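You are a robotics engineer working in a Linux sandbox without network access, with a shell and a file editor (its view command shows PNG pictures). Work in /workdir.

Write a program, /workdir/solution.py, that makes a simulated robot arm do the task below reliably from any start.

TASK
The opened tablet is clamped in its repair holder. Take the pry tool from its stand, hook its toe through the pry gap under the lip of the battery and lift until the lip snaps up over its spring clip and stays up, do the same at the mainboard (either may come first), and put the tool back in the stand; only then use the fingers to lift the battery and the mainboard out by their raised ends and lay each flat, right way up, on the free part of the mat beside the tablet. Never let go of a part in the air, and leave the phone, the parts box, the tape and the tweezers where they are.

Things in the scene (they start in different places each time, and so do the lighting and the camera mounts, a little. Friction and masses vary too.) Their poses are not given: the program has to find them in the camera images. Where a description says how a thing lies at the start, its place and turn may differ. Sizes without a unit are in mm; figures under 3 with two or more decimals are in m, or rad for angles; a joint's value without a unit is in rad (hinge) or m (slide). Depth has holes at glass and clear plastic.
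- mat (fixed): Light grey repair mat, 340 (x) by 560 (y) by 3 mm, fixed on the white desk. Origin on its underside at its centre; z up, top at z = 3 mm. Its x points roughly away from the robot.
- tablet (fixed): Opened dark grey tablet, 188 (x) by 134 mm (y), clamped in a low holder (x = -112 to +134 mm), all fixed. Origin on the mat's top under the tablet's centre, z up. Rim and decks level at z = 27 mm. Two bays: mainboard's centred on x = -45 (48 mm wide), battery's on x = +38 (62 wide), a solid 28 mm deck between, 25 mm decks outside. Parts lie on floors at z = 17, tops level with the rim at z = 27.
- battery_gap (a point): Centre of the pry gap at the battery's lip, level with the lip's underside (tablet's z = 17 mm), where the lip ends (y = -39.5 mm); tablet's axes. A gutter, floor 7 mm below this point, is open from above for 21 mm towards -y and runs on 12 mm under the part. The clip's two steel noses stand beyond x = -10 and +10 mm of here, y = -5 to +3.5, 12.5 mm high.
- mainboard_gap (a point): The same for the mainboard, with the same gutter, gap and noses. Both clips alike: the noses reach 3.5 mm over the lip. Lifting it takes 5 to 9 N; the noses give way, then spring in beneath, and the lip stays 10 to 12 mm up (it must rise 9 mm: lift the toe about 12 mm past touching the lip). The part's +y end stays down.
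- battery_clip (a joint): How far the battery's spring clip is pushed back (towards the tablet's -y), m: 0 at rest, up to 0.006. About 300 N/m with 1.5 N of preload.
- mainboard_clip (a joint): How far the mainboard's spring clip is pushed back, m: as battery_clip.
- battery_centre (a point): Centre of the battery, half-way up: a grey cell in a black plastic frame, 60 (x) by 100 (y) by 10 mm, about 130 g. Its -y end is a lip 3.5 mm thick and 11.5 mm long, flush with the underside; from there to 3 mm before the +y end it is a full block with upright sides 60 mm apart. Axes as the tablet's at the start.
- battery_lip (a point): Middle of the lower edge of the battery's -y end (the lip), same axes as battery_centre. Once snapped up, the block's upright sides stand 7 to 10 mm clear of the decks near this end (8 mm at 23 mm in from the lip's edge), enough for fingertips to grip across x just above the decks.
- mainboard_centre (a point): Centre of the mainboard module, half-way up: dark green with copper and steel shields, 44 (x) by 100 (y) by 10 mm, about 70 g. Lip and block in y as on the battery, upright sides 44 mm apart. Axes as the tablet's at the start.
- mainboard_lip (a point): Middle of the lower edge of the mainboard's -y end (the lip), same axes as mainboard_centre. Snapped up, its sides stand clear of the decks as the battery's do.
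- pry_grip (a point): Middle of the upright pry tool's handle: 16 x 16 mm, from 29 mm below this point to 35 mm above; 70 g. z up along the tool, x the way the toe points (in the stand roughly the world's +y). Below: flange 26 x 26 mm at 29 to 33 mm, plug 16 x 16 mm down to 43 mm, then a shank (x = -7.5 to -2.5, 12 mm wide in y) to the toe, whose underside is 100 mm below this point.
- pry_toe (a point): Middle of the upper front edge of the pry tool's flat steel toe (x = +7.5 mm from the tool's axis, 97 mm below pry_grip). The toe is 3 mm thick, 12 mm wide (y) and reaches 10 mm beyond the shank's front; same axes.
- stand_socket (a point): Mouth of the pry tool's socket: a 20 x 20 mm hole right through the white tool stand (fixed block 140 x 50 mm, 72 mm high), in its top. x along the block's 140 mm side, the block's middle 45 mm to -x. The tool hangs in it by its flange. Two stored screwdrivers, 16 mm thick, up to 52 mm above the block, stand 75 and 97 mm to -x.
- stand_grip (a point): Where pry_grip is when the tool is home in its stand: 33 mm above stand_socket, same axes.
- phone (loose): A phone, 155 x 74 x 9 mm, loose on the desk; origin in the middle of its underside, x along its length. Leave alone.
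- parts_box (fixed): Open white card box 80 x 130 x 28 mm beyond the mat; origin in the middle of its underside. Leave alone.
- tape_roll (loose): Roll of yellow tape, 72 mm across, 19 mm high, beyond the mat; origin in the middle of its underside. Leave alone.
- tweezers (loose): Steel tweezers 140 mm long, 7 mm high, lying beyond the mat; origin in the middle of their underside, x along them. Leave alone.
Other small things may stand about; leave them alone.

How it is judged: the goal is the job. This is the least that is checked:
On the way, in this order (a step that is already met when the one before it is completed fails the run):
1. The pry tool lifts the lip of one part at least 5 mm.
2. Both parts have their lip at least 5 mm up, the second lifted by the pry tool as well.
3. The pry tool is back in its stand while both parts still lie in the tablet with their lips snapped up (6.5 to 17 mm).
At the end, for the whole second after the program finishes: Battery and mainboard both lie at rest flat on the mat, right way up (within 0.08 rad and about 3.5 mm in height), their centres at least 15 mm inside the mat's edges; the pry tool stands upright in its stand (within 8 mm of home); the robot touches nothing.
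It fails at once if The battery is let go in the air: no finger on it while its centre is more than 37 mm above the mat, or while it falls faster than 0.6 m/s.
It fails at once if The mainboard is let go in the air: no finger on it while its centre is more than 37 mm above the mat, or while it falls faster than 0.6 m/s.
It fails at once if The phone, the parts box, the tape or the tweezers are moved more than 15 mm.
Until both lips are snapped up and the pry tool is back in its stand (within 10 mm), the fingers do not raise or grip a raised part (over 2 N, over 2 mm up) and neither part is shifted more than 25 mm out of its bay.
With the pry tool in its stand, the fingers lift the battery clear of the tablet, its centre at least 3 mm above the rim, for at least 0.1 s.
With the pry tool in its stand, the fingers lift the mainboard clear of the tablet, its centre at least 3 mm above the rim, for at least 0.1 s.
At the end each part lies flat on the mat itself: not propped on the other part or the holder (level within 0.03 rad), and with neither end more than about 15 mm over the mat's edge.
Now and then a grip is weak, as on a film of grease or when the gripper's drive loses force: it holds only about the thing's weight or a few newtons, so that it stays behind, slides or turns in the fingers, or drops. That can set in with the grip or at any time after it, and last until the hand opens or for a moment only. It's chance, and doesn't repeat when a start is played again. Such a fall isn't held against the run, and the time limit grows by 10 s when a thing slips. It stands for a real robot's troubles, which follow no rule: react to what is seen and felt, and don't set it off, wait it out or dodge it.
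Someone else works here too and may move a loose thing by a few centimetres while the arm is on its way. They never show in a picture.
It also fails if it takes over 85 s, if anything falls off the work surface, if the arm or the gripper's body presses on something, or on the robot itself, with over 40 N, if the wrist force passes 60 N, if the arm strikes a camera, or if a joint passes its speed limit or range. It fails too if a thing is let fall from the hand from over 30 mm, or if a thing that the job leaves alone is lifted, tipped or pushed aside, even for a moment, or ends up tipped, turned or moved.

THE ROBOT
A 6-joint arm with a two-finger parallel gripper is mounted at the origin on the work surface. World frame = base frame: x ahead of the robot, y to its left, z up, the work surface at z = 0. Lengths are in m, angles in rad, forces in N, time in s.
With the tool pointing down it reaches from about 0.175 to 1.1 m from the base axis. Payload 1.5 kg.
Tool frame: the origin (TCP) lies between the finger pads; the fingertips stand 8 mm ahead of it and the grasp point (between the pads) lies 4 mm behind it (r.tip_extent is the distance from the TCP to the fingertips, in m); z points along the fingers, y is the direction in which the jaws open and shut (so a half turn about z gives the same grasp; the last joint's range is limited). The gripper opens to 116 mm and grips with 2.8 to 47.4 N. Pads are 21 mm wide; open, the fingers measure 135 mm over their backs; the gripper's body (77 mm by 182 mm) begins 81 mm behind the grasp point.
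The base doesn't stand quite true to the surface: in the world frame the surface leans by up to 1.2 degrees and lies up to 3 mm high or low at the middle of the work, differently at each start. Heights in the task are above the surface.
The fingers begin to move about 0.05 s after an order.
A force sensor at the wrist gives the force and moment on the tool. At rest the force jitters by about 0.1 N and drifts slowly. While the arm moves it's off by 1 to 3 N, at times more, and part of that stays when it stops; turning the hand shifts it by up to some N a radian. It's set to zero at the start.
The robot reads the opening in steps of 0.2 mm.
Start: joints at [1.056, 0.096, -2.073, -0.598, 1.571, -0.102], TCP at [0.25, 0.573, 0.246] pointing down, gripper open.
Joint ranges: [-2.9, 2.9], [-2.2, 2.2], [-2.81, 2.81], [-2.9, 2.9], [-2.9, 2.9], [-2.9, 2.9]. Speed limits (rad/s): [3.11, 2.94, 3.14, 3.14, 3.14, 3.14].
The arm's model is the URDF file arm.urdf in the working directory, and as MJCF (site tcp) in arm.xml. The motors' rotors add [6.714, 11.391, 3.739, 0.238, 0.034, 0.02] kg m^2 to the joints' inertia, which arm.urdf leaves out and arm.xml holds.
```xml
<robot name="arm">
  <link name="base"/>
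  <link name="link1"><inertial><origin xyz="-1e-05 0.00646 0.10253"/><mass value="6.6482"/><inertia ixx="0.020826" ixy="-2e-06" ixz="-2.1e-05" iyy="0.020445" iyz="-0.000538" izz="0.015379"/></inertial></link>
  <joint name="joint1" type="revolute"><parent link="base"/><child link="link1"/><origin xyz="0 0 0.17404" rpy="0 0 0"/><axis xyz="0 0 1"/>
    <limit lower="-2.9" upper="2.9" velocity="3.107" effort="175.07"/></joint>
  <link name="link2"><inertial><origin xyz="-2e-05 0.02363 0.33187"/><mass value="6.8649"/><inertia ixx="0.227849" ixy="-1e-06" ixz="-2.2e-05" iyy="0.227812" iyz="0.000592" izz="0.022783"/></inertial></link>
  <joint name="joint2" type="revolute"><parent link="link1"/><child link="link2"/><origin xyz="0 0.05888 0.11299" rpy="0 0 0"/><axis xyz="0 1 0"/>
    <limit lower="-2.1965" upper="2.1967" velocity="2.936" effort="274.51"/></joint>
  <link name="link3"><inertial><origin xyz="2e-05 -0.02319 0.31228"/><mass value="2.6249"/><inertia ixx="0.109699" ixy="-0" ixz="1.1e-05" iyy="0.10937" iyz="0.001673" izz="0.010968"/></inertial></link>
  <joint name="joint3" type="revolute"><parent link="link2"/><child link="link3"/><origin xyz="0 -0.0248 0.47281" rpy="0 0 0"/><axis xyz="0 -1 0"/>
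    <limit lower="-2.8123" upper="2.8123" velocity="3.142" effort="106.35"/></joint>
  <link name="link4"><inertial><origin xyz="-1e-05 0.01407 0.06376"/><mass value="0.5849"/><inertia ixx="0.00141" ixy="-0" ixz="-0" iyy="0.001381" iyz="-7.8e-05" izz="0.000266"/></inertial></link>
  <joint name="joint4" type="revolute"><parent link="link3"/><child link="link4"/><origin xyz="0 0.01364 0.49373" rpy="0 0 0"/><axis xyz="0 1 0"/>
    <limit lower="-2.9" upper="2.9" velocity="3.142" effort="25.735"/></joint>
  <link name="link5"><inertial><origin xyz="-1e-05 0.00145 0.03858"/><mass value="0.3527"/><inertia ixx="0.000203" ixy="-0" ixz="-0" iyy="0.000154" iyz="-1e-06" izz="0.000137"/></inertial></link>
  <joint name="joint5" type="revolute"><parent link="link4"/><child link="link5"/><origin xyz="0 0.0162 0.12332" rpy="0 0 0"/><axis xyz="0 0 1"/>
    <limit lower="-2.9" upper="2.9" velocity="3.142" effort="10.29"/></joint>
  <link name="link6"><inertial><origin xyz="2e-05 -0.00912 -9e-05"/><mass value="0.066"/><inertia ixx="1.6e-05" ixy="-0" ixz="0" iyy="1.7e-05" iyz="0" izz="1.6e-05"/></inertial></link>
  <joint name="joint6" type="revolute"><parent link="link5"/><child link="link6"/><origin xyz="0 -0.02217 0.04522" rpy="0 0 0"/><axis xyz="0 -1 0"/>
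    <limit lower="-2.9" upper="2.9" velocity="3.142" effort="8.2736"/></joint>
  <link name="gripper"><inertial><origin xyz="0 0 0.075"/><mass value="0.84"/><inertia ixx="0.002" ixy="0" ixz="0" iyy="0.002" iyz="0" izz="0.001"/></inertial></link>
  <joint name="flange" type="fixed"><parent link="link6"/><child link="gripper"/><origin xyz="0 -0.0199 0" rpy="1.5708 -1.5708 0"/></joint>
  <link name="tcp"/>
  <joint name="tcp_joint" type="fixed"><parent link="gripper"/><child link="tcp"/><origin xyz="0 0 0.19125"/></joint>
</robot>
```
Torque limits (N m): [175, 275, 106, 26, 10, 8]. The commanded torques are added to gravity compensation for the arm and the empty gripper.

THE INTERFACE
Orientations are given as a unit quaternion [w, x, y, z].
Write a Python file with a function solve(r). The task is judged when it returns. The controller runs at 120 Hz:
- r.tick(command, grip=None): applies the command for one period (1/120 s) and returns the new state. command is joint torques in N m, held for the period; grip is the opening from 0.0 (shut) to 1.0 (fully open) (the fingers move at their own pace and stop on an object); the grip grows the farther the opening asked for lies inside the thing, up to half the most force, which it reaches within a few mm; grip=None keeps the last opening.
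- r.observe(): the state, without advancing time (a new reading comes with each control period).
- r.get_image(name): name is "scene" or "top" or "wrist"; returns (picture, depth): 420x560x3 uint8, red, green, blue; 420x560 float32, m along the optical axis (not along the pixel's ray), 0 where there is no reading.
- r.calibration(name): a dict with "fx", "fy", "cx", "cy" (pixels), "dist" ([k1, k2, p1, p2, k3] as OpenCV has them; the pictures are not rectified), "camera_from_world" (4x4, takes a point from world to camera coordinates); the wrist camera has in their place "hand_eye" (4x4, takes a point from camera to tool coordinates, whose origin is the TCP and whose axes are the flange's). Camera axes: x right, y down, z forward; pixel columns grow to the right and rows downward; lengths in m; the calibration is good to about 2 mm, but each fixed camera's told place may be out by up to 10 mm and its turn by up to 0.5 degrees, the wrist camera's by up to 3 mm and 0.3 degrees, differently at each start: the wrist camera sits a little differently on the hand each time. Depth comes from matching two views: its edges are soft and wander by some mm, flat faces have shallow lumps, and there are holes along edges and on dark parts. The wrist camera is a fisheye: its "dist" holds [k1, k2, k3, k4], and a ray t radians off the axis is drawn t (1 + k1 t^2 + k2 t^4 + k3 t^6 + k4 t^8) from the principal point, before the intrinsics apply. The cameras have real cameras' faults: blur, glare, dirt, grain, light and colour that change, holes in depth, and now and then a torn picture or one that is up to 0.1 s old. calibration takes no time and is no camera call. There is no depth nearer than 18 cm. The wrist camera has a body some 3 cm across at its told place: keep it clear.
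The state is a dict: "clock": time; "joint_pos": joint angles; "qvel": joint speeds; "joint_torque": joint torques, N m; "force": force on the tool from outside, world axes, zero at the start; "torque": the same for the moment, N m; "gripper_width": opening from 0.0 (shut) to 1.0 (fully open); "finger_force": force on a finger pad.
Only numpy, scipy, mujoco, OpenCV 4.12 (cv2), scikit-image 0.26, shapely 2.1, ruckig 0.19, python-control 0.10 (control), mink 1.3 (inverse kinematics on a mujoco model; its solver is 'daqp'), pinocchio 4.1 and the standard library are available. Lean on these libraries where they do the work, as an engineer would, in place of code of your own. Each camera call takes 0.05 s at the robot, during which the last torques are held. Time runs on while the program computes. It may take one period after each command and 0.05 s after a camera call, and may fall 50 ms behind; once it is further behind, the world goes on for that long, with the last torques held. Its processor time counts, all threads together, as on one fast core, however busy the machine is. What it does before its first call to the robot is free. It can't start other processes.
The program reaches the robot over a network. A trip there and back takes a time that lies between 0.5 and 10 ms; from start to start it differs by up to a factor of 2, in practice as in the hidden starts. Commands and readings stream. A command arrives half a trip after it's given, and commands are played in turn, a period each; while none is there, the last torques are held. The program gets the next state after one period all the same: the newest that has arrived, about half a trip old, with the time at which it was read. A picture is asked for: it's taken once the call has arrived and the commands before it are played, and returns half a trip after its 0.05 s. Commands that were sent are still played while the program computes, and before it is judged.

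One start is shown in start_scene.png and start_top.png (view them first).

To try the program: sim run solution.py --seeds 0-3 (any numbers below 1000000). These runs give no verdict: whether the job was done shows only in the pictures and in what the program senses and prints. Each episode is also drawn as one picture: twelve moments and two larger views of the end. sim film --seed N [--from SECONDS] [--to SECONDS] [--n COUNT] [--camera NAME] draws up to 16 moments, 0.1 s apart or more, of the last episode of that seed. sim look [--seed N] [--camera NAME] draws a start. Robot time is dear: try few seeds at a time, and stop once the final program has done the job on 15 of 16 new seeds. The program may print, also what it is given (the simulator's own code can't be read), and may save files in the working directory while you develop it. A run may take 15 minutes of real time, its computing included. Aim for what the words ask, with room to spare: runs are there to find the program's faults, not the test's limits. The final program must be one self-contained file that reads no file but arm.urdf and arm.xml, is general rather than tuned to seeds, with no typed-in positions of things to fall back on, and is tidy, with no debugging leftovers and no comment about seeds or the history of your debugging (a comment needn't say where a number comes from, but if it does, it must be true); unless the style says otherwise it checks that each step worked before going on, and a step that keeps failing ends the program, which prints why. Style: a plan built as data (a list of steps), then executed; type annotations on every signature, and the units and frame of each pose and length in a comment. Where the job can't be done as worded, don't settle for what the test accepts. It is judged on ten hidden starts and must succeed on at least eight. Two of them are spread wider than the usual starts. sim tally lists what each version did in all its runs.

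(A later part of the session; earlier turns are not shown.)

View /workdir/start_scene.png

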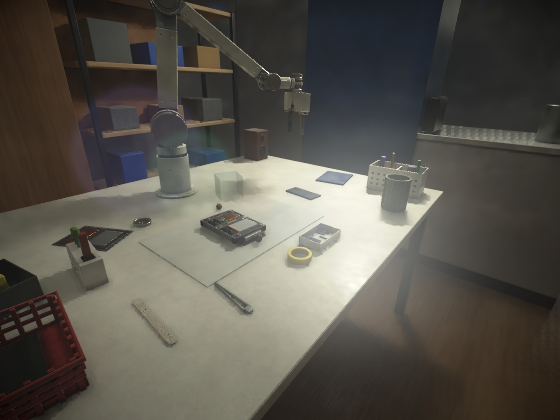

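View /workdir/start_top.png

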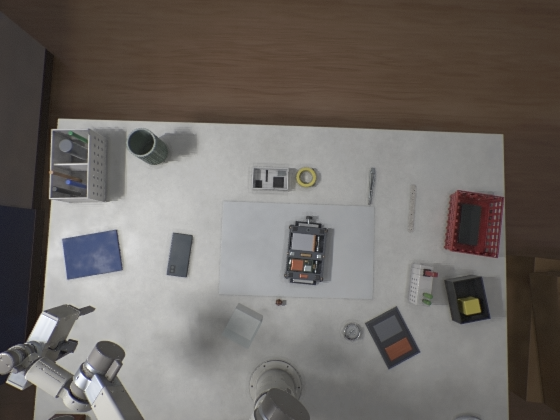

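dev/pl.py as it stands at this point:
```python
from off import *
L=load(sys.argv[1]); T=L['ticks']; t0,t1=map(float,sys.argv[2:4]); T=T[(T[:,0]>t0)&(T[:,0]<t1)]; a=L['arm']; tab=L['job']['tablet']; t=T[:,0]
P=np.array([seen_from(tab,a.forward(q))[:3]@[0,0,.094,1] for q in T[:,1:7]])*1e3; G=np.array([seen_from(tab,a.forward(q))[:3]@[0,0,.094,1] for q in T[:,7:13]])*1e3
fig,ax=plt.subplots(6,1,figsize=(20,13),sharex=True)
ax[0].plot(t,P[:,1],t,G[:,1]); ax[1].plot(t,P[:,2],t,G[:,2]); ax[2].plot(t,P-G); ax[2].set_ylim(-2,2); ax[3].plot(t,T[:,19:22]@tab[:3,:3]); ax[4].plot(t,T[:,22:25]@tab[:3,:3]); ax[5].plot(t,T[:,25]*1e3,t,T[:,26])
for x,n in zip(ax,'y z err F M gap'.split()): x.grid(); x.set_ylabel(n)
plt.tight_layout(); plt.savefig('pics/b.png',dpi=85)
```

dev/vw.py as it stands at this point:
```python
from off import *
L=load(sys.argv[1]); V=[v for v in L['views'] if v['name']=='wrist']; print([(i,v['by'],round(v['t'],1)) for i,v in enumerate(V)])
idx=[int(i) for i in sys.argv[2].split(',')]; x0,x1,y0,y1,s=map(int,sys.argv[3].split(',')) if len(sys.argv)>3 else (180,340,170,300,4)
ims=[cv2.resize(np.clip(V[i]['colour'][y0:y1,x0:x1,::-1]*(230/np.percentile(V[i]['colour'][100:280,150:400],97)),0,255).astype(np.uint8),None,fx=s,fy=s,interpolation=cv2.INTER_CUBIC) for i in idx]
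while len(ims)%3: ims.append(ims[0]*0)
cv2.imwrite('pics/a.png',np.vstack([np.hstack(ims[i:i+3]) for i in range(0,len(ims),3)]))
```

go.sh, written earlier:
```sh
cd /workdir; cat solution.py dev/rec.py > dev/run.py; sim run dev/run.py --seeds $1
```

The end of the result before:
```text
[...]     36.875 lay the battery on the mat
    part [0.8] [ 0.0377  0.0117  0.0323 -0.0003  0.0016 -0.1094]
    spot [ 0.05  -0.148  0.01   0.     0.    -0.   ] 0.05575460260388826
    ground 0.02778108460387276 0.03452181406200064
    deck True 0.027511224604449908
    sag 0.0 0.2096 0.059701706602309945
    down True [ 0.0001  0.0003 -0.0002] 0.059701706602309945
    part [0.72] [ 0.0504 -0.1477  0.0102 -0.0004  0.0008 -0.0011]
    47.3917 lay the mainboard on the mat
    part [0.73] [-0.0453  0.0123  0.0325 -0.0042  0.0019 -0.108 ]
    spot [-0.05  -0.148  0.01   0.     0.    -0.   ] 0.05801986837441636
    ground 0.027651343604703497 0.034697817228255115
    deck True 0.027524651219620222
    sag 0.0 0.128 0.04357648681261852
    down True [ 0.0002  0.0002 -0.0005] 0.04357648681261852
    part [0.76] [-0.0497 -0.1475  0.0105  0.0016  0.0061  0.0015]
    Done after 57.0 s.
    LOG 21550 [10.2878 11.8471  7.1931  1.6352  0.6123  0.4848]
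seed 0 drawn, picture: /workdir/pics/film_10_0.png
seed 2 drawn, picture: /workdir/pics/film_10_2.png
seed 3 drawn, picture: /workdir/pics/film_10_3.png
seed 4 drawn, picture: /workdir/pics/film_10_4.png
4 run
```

```bash
cd /workdir; cat > dev/ff.py <<'E'
import pickle,sys,numpy as np
for n in sys.argv[1:]:
    T=pickle.load(open(f'/workdir/data/r{n}.pkl','rb'))['ticks']; t,g,f=T[:,0],T[:,25],T[:,26]; k=np.r_[0,(f>.2)&(f<22.5),0].astype(int); a,b=np.where(np.diff(k)==1)[0],np.where(np.diff(k)==-1)[0]
    print(n,[(float(t[i].round(2)),float((t[j-1]-t[i]).round(2)),float(f[i:j].min().round(1)),float((g[i]*1e3).round())) for i,j in zip(a,b) if j-i>4])
E
python dev/ff.py 35582 20007 65305 90429 21550; bash dev/go.sh 5-8 > dev/out.txt; grep -E "seed|peaks|trying|Stopp|Done|LOG|toe|hold|sag|Trace|Error|mat 0" dev/out.txt
```

```text
35582 [(14.37, 0.09, 6.3, 16.0), (42.47, 0.07, 0.5, 74.0), (51.93, 0.06, 1.0, 58.0)]
20007 [(41.18, 0.07, 1.9, 74.0), (50.89, 0.07, 1.6, 58.0)]
65305 [(11.34, 6.86, 14.2, 16.0), (41.18, 0.06, 1.3, 74.0), (51.05, 0.07, 1.1, 58.0)]
90429 [(41.81, 0.07, 0.7, 74.0), (51.83, 0.07, 0.4, 58.0)]
21550 [(41.19, 0.06, 1.3, 74.0), (50.87, 0.07, 1.0, 58.0)]
seed 5: ran (58.53 s, 1.36 s of it while the program computed)
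  peaks (forces smoothed over 0.04 s; joint_speed as a share of its limit): {'wrist_N': 12.51, 'joint_speed': 0.77}
    mat 0.1896221786737442 [ 0.0223 -0.0468 -0.     -0.2067  0.      0.    ]
    toe 2 [ 0.0072 -0.0004  0.0631] [ 0.0003 -0.     -0.0002  0.     -0.0011  0.    ]
      hold [-0.     -0.     -0.0002  0.     -0.0022  0.    ] 0.0003170696706242538
      hold [ 0.0002  0.      0.0004 -0.      0.0048 -0.    ] 0.0005039720321049563
      hold [-0.0004 -0.     -0.      0.     -0.0077  0.    ] 0.0003648068046078598
    sag 0.0 0.112 0.059701706602309945
    sag 0.0 0.992 0.04357648681261852
    Done after 57.0 s.
    LOG 43889 [ 9.4654 11.7282  7.0441  1.5508  0.5984  0.4733]
seed 6: ran (62.58 s, 1.47 s of it while the program computed)
  peaks (forces smoothed over 0.04 s; joint_speed as a share of its limit): {'wrist_N': 5.05, 'joint_speed': 0.76}
    mat 0.1365755945444107 [-0.0105  0.0058  0.     -0.1117  0.      0.    ]
    11.6 s: trying to take the pry tool: the tool stayed behind
    toe 2 [0.0066 0.0003 0.0624] [ 0.0004 -0.     -0.0004  0.     -0.0081  0.    ]
      hold [-0.     -0.     -0.0001  0.     -0.0019  0.    ] 0.0001733561436727323
      hold [-0.0001  0.      0.0002 -0.      0.0005 -0.    ] 0.0002571934108373728
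      hold [ 0.     -0.     -0.0001 -0.      0.0108 -0.    ] 0.0010699935116608682
    sag 0.0 0.0 0.059701706602309945
    sag 0.0 0.0 0.04357648681261852
    Done after 61.1 s.
    LOG 10506 [10.2814 11.2408  7.6932  1.6427  0.5986  0.4787]
seed 7: ran (58.46 s, 1.41 s of it while the program computed)
  peaks (forces smoothed over 0.04 s; joint_speed as a share of its limit): {'wrist_N': 12.03, 'joint_speed': 0.77}
    mat 0.24297907948493958 [-0.0122  0.0042  0.      0.112   0.      0.    ]
    toe 2 [0.0064 0.0006 0.0624] [-0.0004 -0.      0.      0.     -0.023   0.    ]
      hold [ 0.0003  0.      0.     -0.      0.012  -0.    ] 0.0008624520976022252
      hold [ 0.0004  0.      0.0003 -0.      0.0116 -0.    ] 0.000798435110897092
      hold [ 0.0006  0.     -0.0002 -0.      0.0105 -0.    ] 0.0005257668835062357
    sag 0.0048 1.0 0.059509739700051724
    sag 0.0 0.0 0.04357648681261852
    Done after 57.0 s.
    LOG 35542 [ 9.5982 11.5012  7.054   1.5687  0.5924  0.4798]
seed 8: ran (58.13 s, 1.4 s of it while the program computed)
  peaks (forces smoothed over 0.04 s; joint_speed as a share of its limit): {'wrist_N': 10.12, 'joint_speed': 0.76}
    mat 0.21409328281879425 [ 0.0104  0.0213  0.      0.0026  0.     -0.    ]
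    toe 2 [0.0067 0.0005 0.062 ] [-0.0004 -0.     -0.0002  0.     -0.0173  0.    ]
      hold [ 0.      0.      0.0002 -0.      0.0008 -0.    ] 0.00016316616188251397
      hold [ 0.0004  0.     -0.0001 -0.      0.0114 -0.    ] 0.0007819663653543295
      hold [ 0.0003  0.      0.0002 -0.      0.0047 -0.    ] 0.0003073690685557724
    sag 0.0 0.0 0.059701706602309945
    sag 0.0 0.0 0.04357648681261852
    Done after 56.7 s.
    LOG 29224 [10.1971 11.8716  7.0613  1.6033  0.5998  0.4769]
seed 5 drawn, picture: /workdir/pics/film_14_5.png
seed 6 drawn, picture: /workdir/pics/film_14_6.png
seed 7 drawn, picture: /workdir/pics/film_14_7.png
seed 8 drawn, picture: /workdir/pics/film_14_8.png
```

```bash
cd /workdir; python dev/ff.py 43889 10506 35542 29224; python dev/pl.py 10506 9.5 17; sed -n '/^seed 7/,/LOG/p' dev/out.txt; python dev/vw.py 35542 13,14,15,16,17,18 140,420,100,300,2
```

View /workdir/pics/b.png

View /workdir/pics/a.png

```text
43889 [(41.48, 0.07, 0.5, 74.0), (51.06, 0.07, 1.2, 58.0), (51.69, 0.18, 7.2, 44.0)]
10506 [(11.04, 0.43, 0.2, 16.0)]
35542 [(41.06, 0.07, 1.1, 74.0), (50.8, 0.07, 0.5, 58.0)]
29224 [(40.38, 0.08, 0.4, 74.0), (44.42, 0.58, 13.0, 60.0), (50.5, 0.06, 1.5, 58.0)]
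seed 7: ran (58.46 s, 1.41 s of it while the program computed)
  peaks (forces smoothed over 0.04 s; joint_speed as a share of its limit): {'wrist_N': 12.03, 'joint_speed': 0.77}
  printed:
    0.0 survey the desk
    tablet top 0.8226048946380615 [ 0.4965  0.0981  0.0248 -0.1632 -0.0128  0.0184]
    mat 0.24297907948493958 [-0.0122  0.0042  0.      0.112   0.      0.    ]
    0.4 measure the tablet
    tablet 0.603592574596405 [ 0.4973  0.0994  0.0336 -0.1606 -0.0072  0.0138]
    tablet 0.6255487203598022 [ 0.497   0.0999  0.0336 -0.1601 -0.0051  0.0209]
    half [ 0.0002 -0.0002 -0.     -0.0002 -0.0011 -0.0036]
    5.375 measure the stand
    stand top 0.9315083622932434 [ 0.5645 -0.3387  0.0609  0.2568 -0.0192  0.0115]
    stand 0.8714019060134888 [ 0.6074 -0.3256  0.0699  0.2704 -0.0129  0.0132] 0.9489371180534363 [ 0.0014 -0.0003]
    8.6667 take the pry tool
    toe 2 [0.0064 0.0006 0.0624] [-0.0004 -0.      0.      0.     -0.023   0.    ]
    12.3667 pry the battery up
      hold [ 0.0003  0.      0.     -0.      0.012  -0.    ] 0.0008624520976022252
    floor True [ 0.0383 -0.0502  0.0102]
    in [ 0.0381 -0.0391  0.0123]
    lip 0.011124774809819465 [ 0.038   0.0105  0.0327  0.      0.0085 -0.1068]
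    21.1583 pry the mainboard up
      hold [ 0.0004  0.      0.0003 -0.      0.0116 -0.    ] 0.000798435110897092
    floor True [-0.0448 -0.0501  0.0102]
    in [-0.045  -0.039   0.0122]
    lip 0.011230790876148491 [-0.045   0.0105  0.033   0.      0.0109 -0.1032]
    28.4833 put the pry tool back
      hold [ 0.0006  0.     -0.0002 -0.      0.0105 -0.    ] 0.0005257668835062357
    stow True [0.     0.0002 0.0001] -0.0031306817136299257
    36.3667 lay the battery on the mat
    part [0.8] [ 0.0378  0.0118  0.0324 -0.0025 -0.0024 -0.1113]
    spot [ 0.05   0.148  0.01   0.     0.    -0.   ] 0.05667848056479163
    ground 0.02806392442171056 0.03466707624290077
    deck True 0.026270123053510154
    sag 0.0048 1.0 0.059509739700051724
    down True [ 0.0001  0.0001 -0.001 ] 0.059701706602309945
    part [0.74] [ 0.0502  0.1477  0.0102  0.0028 -0.0029 -0.0031]
    47.1667 lay the mainboard on the mat
    part [0.73] [-0.0451  0.0122  0.0327 -0.0029 -0.0009 -0.1091]
    spot [-0.06   0.148  0.01   0.     0.    -0.   ] 0.07965853067239403
    ground 0.02751963343299196 0.03483171994951015
    deck True 0.026291875622046296
    sag 0.0 0.0 0.04357648681261852
    down True [ 0.0001  0.0003 -0.0007] 0.04357648681261852
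    part [0.76] [-0.0596  0.1481  0.0105  0.003  -0.0005 -0.003 ]
    Done after 57.0 s.
    LOG 35542 [ 9.5982 11.5012  7.054   1.5687  0.5924  0.4798]
seed 7 drawn, picture: /workdir/pics/film_14_7.png
seed 8 drawn, picture: /workdir/pics/film_14_8.png
4 run
[(0, 'measure_tablet', 3.1), (1, 'measure_tablet', 5.4), (2, 'measure_stand', 8.7), (3, 'take_tool', 12.4), (4, 'pry', 14.9), (5, 'pry', 21.2), (6, 'pry', 22.3), (7, 'pry', 28.5), (8, 'stow_tool', 31.2), (9, 'insert_tool', 35.1), (10, 'locate_part', 38.4), (11, 'pick_part', 42.7), (12, 'locate_part', 47.2), (13, 'locate_part', 48.2), (14, 'pick_part', 52.5), (15, 'locate_part', 57.0)]
Traceback (most recent call last):
  File "/workdir/dev/vw.py", line 4, in <module>
    ims=[cv2.resize(np.clip(V[i]['colour'][y0:y1,x0:x1,::-1]*(230/np.percentile(V[i]['colour'][100:280,150:400],97)),0,255).astype(np.uint8),None,fx=s,fy=s,interpolation=cv2.INTER_CUBIC) for i in idx]
                            ~^^^
IndexError: list index out of range
```

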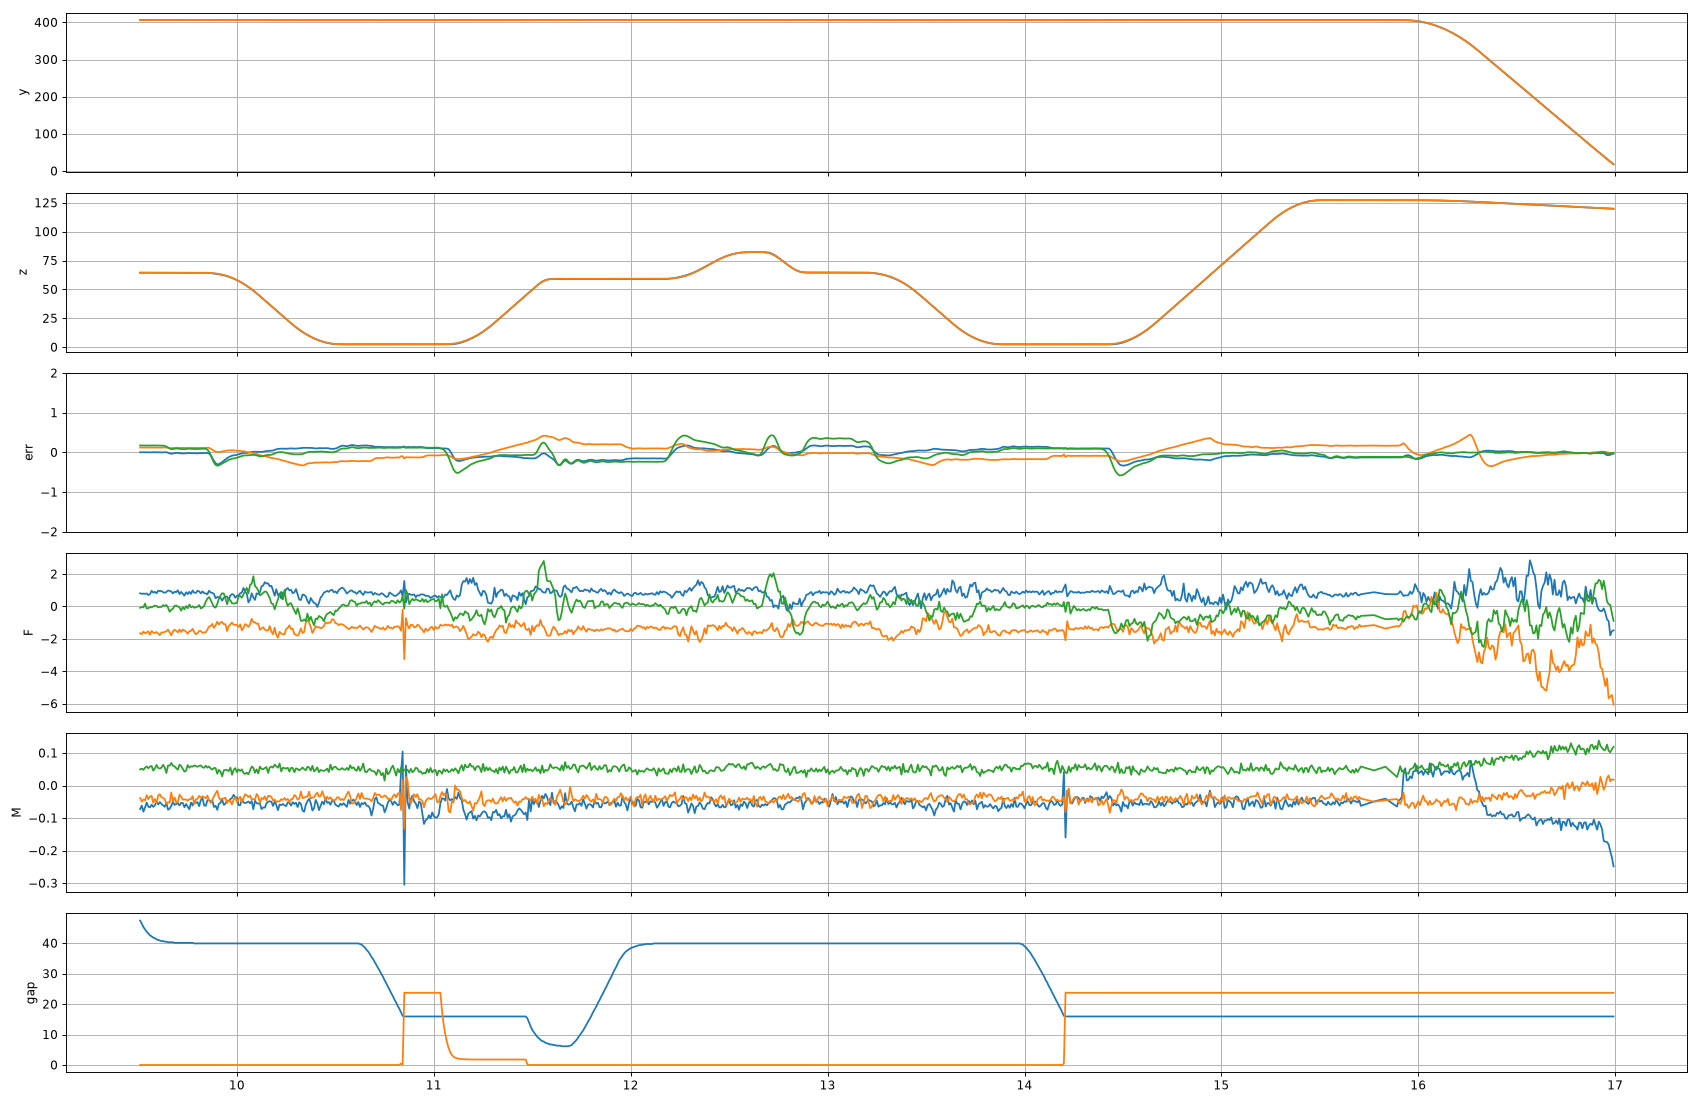

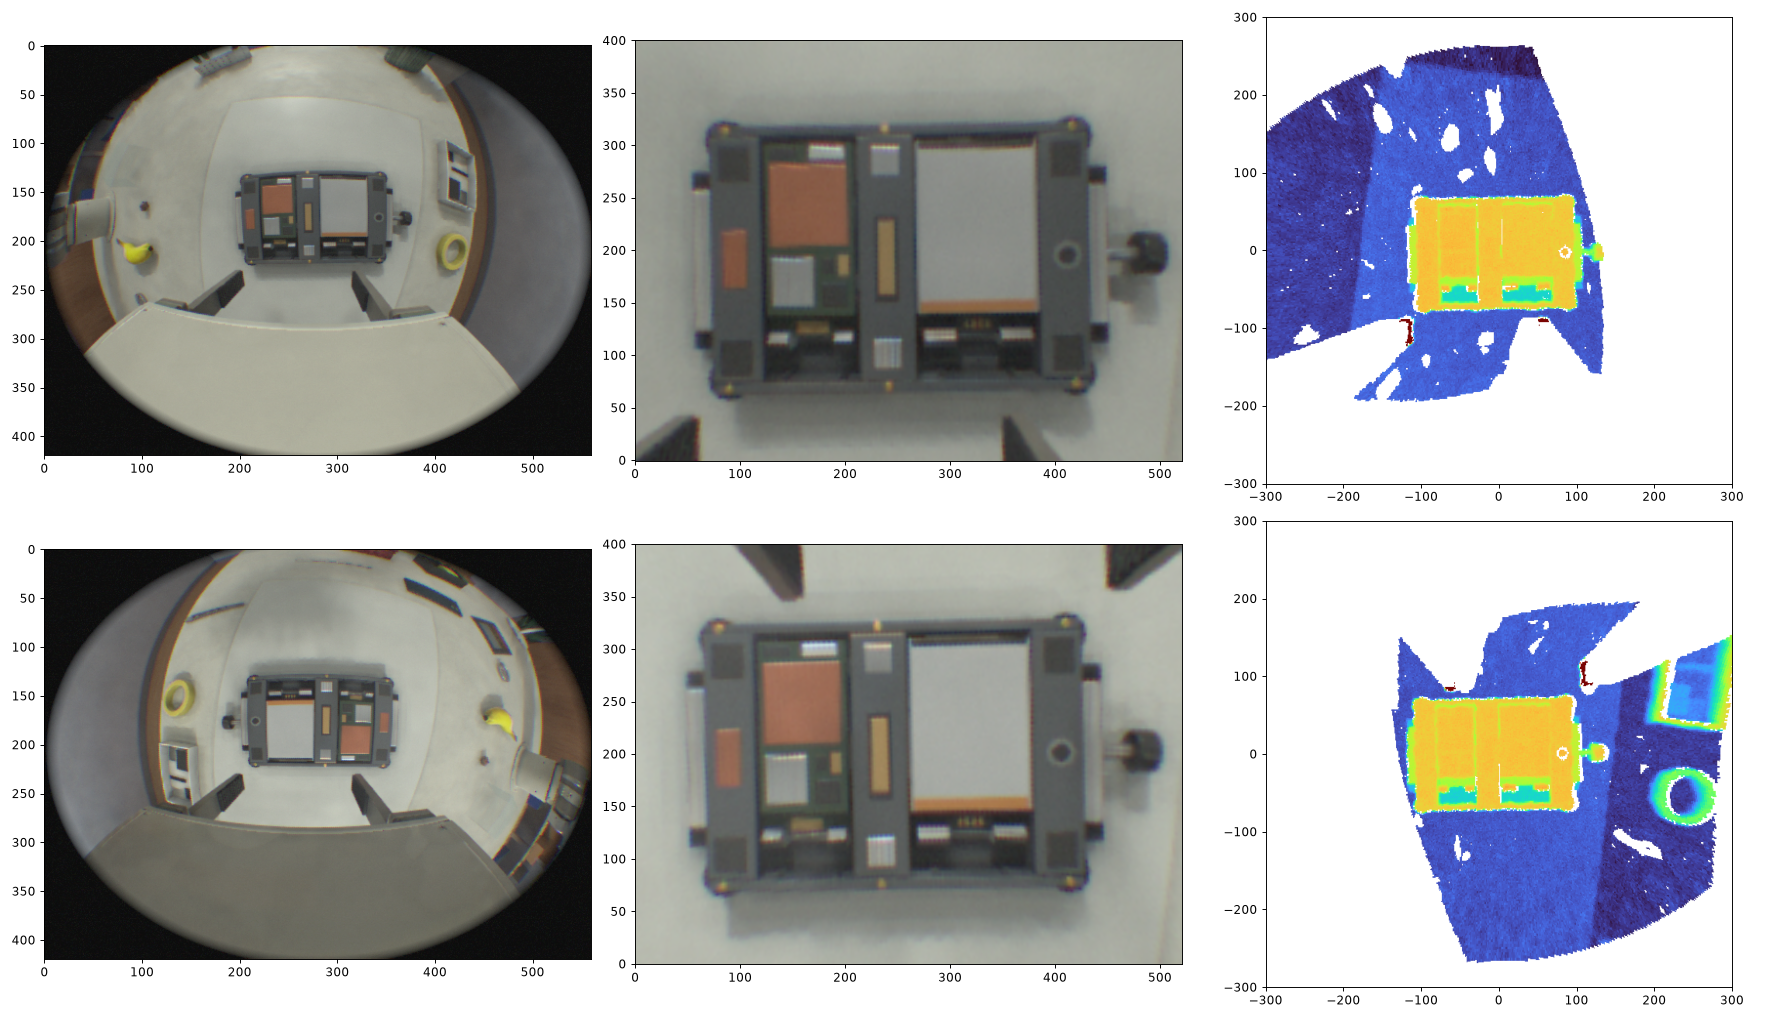

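```bash
cd /workdir; cat > dev/inj.py <<'E'

# ---- development fault injection: (width mm, delay after grip s, finger force N, duration s)
_F=None; _st={'t0':None,'cmd':None}
_send2=Arm.send
def _isend(self,t):
    global _F
    if _F is None: _F=list(FAULTS.get('%05d'%(abs(self.robot.calibration('top')['camera_from_world'][0,3])*1e7%1e5),[]))
    s=self.state; want=self.opening
    if self.opening>self.gap and _st['cmd'] is None: _st['t0']=None
    elif _st['t0'] is None and s['finger_force']>20: _st['t0']=s['clock']
    if _F and _st['t0'] is not None:
        w,d,f,dur=_F[0]; age=s['clock']-_st['t0']-d
        if _st['cmd'] is None and abs(self.gap*1e3-w)<2 and age>0: _st['cmd']=self.gap-(f-.8)*1e-4 if f>0 else self.gap+.0006; print('INJECT',s['clock'],_F[0])
        if _st['cmd'] is not None:
            if age>.12 and f>0: _st['cmd']+=3e-6*(s['finger_force']-f)
            if age>dur or want>w*1e-3 or (s['finger_force']<.01 and age>.5 and f>0 and self.gap<w*1e-3-.0006): _F.pop(0); _st['cmd']=None; _st['t0']=1e9; print('INJECT end',s['clock'],s['finger_force'])
            else: self.opening=_st['cmd']
    _send2(self,t); self.opening=want
Arm.send=_isend
E
cat > dev/goi.sh <<'E'
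cd /workdir; (cat solution.py dev/rec.py; echo "FAULTS=$2"; cat dev/inj.py) > dev/run.py; sim run dev/run.py --seeds $1 > dev/out.txt; grep -vE "tablet (top|0)|half|  stand |mat 0|printed|survey" dev/out.txt
E
bash dev/goi.sh 0,1,3,4 "{'20007':[(16,4.2,1.5,99),(60,1.9,0,.4)],'35582':[(60,0,1.2,99),(44,.6,0,.3)],'90429':[(16,2.5,0,.085),(44,1.5,.7,99)],'21550':[(16,2.6,0,.5)]}"
```

```text
seed 0: ran (67.52 s, 1.58 s of it while the program computed)
  peaks (forces smoothed over 0.04 s; joint_speed as a share of its limit): {'wrist_N': 8.29, 'joint_speed': 0.76}
    0.3417 measure the tablet
    5.6667 measure the stand
    8.9667 take the pry tool
    toe 2 [ 0.0071 -0.      0.0618] [ 0.0003 -0.      0.0001  0.     -0.0006  0.    ]
    12.675 pry the battery up
    INJECT 15.2083 (16, 4.2, 1.5, 99)
      hold [ 0.0002  0.     -0.     -0.      0.0065 -0.    ] 0.0004312550194832091
    floor True [ 0.0382 -0.0503  0.0075]
    in [ 0.0379 -0.0392  0.0095]
    lip -0.00010746125898543346 [ 0.038   0.0105  0.0271 -0.     -0.0072  0.0036]
    21.9 s: trying to pry the battery up: the lip did not stay up
      hold [ 0.0006 -0.     -0.0081  0.     -0.0001  0.    ] 0.008107955108365995
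    floor True [ 0.0383 -0.0501  0.0102]
      hold [ 0.0004 -0.     -0.008   0.     -0.006   0.    ] 0.00037060306726127744
    INJECT end 25.175 1.2725850753486156
      hold [ 0.0006  0.      0.0001 -0.      0.0039 -0.    ] 0.00026146187749970175
    floor True [ 0.0382 -0.0501  0.0103]
    in [ 0.038  -0.039   0.0122]
    lip 0.010988861737602489 [ 0.038   0.0105  0.0326  0.     -0.0037 -0.1064]
    32.0917 pry the mainboard up
      hold [ 0.0006  0.      0.0002 -0.      0.0045 -0.    ] 0.00020035802482494644
    floor True [-0.0448 -0.0501  0.0102]
    in [-0.045  -0.0389  0.0122]
    lip 0.01115120483786411 [-0.045   0.0105  0.0328 -0.     -0.0127 -0.1062]
    39.4333 put the pry tool back
      hold [ 0.0003  0.      0.0003  0.     -0.0002  0.    ] 0.0004584597117755027
    stow True [-0.0002  0.0001  0.0001] -0.0033208161779957716
    47.1 lay the battery on the mat
    part [0.82] [ 0.0378  0.0118  0.0325  0.0017  0.0025 -0.1087]
    spot [ 0.05  -0.148  0.01  -0.     0.     0.   ] 0.05409328119140511
    ground 0.027905060234925536 0.03471631141693881
    deck True 0.02714543372269266
    sag 0.0 0.0 0.059701706602309945
    INJECT 54.1667 (60, 1.9, 0, 0.4)
    INJECT end 54.5583 0.0
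    54.7 s: trying to lay the battery on the mat: the battery has dropped out of the fingers
    part [0.73] [ 0.0501 -0.1365  0.0102 -0.0563  0.0051 -0.0018]
    56.3583 lay the mainboard on the mat
    part [0.76] [-0.0451  0.0122  0.0327 -0.0011  0.0015 -0.1089]
    spot [-0.06  -0.148  0.01  -0.     0.     0.   ] 0.11226891863056904
    ground 0.027651087614705933 0.03487811053127947
    deck True 0.0271375397632204
    sag 0.0 0.0 0.04357648681261852
    down True [ 0.0001  0.0001 -0.0007] 0.04357648681261852
    part [0.76] [-0.0599 -0.1473  0.0105 -0.0013  0.0021  0.0006]
    Done after 66.0 s.
    LOG 20007 [ 8.917  11.3377  7.4282  1.6655  0.5961  0.4783]
seed 1: ran (52.02 s, 1.52 s of it while the program computed)
  peaks (forces smoothed over 0.04 s; joint_speed as a share of its limit): {'wrist_N': 17.83, 'joint_speed': 0.76}
    0.3917 measure the tablet
    5.375 measure the stand
    9.375 take the pry tool
    toe 2 [0.0061 0.0001 0.0611] [ 0.0003 -0.      0.0009  0.     -0.0167  0.    ]
    13.075 pry the battery up
      hold [ 0.0002  0.      0.0002 -0.      0.0058 -0.    ] 0.0004093563842883531
    floor True [ 0.0383 -0.0501  0.01  ]
    in [ 0.0381 -0.0392  0.0121]
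    lip 0.010739331231487778 [ 0.038   0.0105  0.0323  0.      0.0036 -0.1076]
    21.9417 pry the mainboard up
      hold [-0.0001  0.      0.0002  0.     -0.0002  0.    ] 0.00021640081699506568
    floor True [-0.0447 -0.0498  0.01  ]
    in [-0.0451 -0.0391  0.0119]
    lip 0.010742200794008436 [-0.045   0.0105  0.0325  0.      0.0009 -0.103 ]
    29.3083 put the pry tool back
      hold [ 0.0003  0.     -0.0001 -0.      0.0057 -0.    ] 0.00033686652272268015
    stow True [-0.0002  0.0001  0.0001] -0.0031247752972434865
    37.3 lay the battery on the mat
    part [0.76] [ 0.0376  0.0119  0.0327 -0.0014  0.0003 -0.1086]
    spot [ 0.05  -0.148  0.01  -0.     0.    -0.   ] 0.056201436917642095
    ground 0.028106049255865333 0.03483637805880041
    deck True 0.02885252686207715
    INJECT 42.2083 (60, 0, 1.2, 99)
    sag 1.0 1.0 0.05989367350456819
    43.4 s: trying to lay the battery on the mat: the battery turned in the fingers
    INJECT end 44.3667 0.0
    part [0.74] [ 0.0383  0.011   0.0274 -0.0005 -0.0003 -0.0042]
    spot [ 0.05  -0.148  0.01  -0.     0.    -0.   ] 0.056201436917642095
    ground 0.02796880573204031 0.02746853031626207
    47.8 s: trying to lay the battery on the mat: there is no room for the fingers beside the battery
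    part [0.76] [ 0.0383  0.0111  0.0274 -0.0004 -0.0013 -0.0027]
    spot [ 0.05  -0.148  0.01  -0.     0.    -0.   ] 0.056201436917642095
    ground 0.028024493778815985 0.027476499921070652
    49.1 s: trying to lay the battery on the mat: there is no room for the fingers beside the battery
    part [0.76] [ 0.0383  0.0111  0.0274 -0.0014 -0.0006 -0.0022]
    spot [ 0.05  -0.148  0.01  -0.     0.    -0.   ] 0.056201436917642095
    ground 0.027947910028637345 0.027433032593649063
    50.5 s: trying to lay the battery on the mat: there is no room for the fingers beside the battery
    Stopped: could not lay the battery on the mat: there is no room for the fingers beside the battery.
    LOG 35582 [ 9.4762 13.1595  7.5098  1.717   0.5813  0.495 ]
seed 3: ran (61.7 s, 1.44 s of it while the program computed)
  peaks (forces smoothed over 0.04 s; joint_speed as a share of its limit): {'wrist_N': 9.33, 'joint_speed': 0.76}
    0.3417 measure the tablet
    5.625 measure the stand
    9.1 take the pry tool
    toe 2 [0.0075 0.0006 0.0612] [ 0.0005 -0.     -0.0003 -0.      0.0083 -0.    ]
    12.825 pry the battery up
    INJECT 13.65 (16, 2.5, 0, 0.085)
    INJECT end 13.7333 0.0
      hold [-0.0003 -0.     -0.0381  0.     -0.0086  0.    ] 0.038071734142535014
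    floor True [ 0.0383 -0.0502  0.0107]
      hold [-0.0004 -0.     -0.0379  0.     -0.0142  0.    ] 0.0005284327380327963
      hold [-0.0013 -0.      0.0002  0.     -0.0109  0.    ] 0.0002656084628446245
    floor True [ 0.0383 -0.0502  0.0108]
    in [ 0.038  -0.039   0.0127]
    lip 0.011333625938844134 [ 0.038   0.0105  0.0329  0.     -0.0039 -0.1084]
    24.4583 pry the mainboard up
      hold [-0.001  -0.     -0.0004  0.     -0.0039  0.    ] 0.0007471078817711925
    floor True [-0.0448 -0.0503  0.0108]
    in [-0.0451 -0.039   0.0127]
    lip 0.011370859970153184 [-0.045   0.0105  0.0331  0.     -0.0042 -0.104 ]
    31.7417 put the pry tool back
      hold [-0.0011 -0.     -0.0003  0.     -0.0023  0.    ] 0.0008668684643295728
    stow True [ 0.0001 -0.0002  0.0006] -0.0034541628130243494
    39.2 lay the battery on the mat
    part [0.81] [ 0.0375  0.0119  0.0324 -0.0004  0.0014 -0.1107]
    spot [ 0.05  -0.148  0.01   0.     0.     0.   ] 0.06273254753157495
    ground 0.02803539686199099 0.034585836402014423
    deck True 0.025297165830221797
    sag 0.0 0.0 0.059701706602309945
    down True [-0.      0.0001 -0.0002] 0.059701706602309945
    part [0.74] [ 0.0504 -0.1478  0.0102 -0.0019  0.0021 -0.0036]
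    50.8417 lay the mainboard on the mat
    part [0.74] [-0.0453  0.0122  0.0326 -0.0009  0.0027 -0.1089]
    spot [-0.06   0.148  0.01   0.     0.     0.   ] 0.07596650266082808
    ground 0.027635570975158962 0.03474443525287812
    deck True 0.02529699314246666
    sag 0.0 0.0 0.04357648681261852
    INJECT 56.6667 (44, 1.5, 0.7, 99)
    down True [ 0.0006  0.0005 -0.0059] 0.04396042061713498
    INJECT end 58.6083 1.6983151039357836
    part [0.76] [-0.0596  0.1601  0.0104  0.0762  0.0037 -0.0023]
    Done after 60.2 s.
    LOG 90429 [ 9.3036 12.9965  7.2228  1.5747  0.5852  0.4796]
seed 4: ran (17.03 s, 1.05 s of it while the program computed)
  peaks (forces smoothed over 0.04 s; joint_speed as a share of its limit): {'wrist_N': 2.03, 'joint_speed': 0.77}
    0.3917 measure the tablet
    5.55 measure the stand
    9.3833 take the pry tool
    toe 2 [0.0074 0.0003 0.0636] [-0.0001 -0.     -0.0009  0.     -0.0029  0.    ]
    13.0833 pry the battery up
    INJECT 14.0167 (16, 2.6, 0, 0.5)
    INJECT end 14.5167 0.0
    15.6 s: trying to pry the battery up: the tool has dropped out of the fingers
    Stopped: could not pry the battery up: the tool has dropped out of the fingers.
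    LOG 21550 [10.0674 14.2694  7.8517  1.7458  0.5936  0.465 ]
seed 0 drawn, picture: /workdir/pics/film_18_0.png
seed 1 drawn, picture: /workdir/pics/film_18_1.png
seed 3 drawn, picture: /workdir/pics/film_18_3.png
seed 4 drawn, picture: /workdir/pics/film_18_4.png
4 run
```

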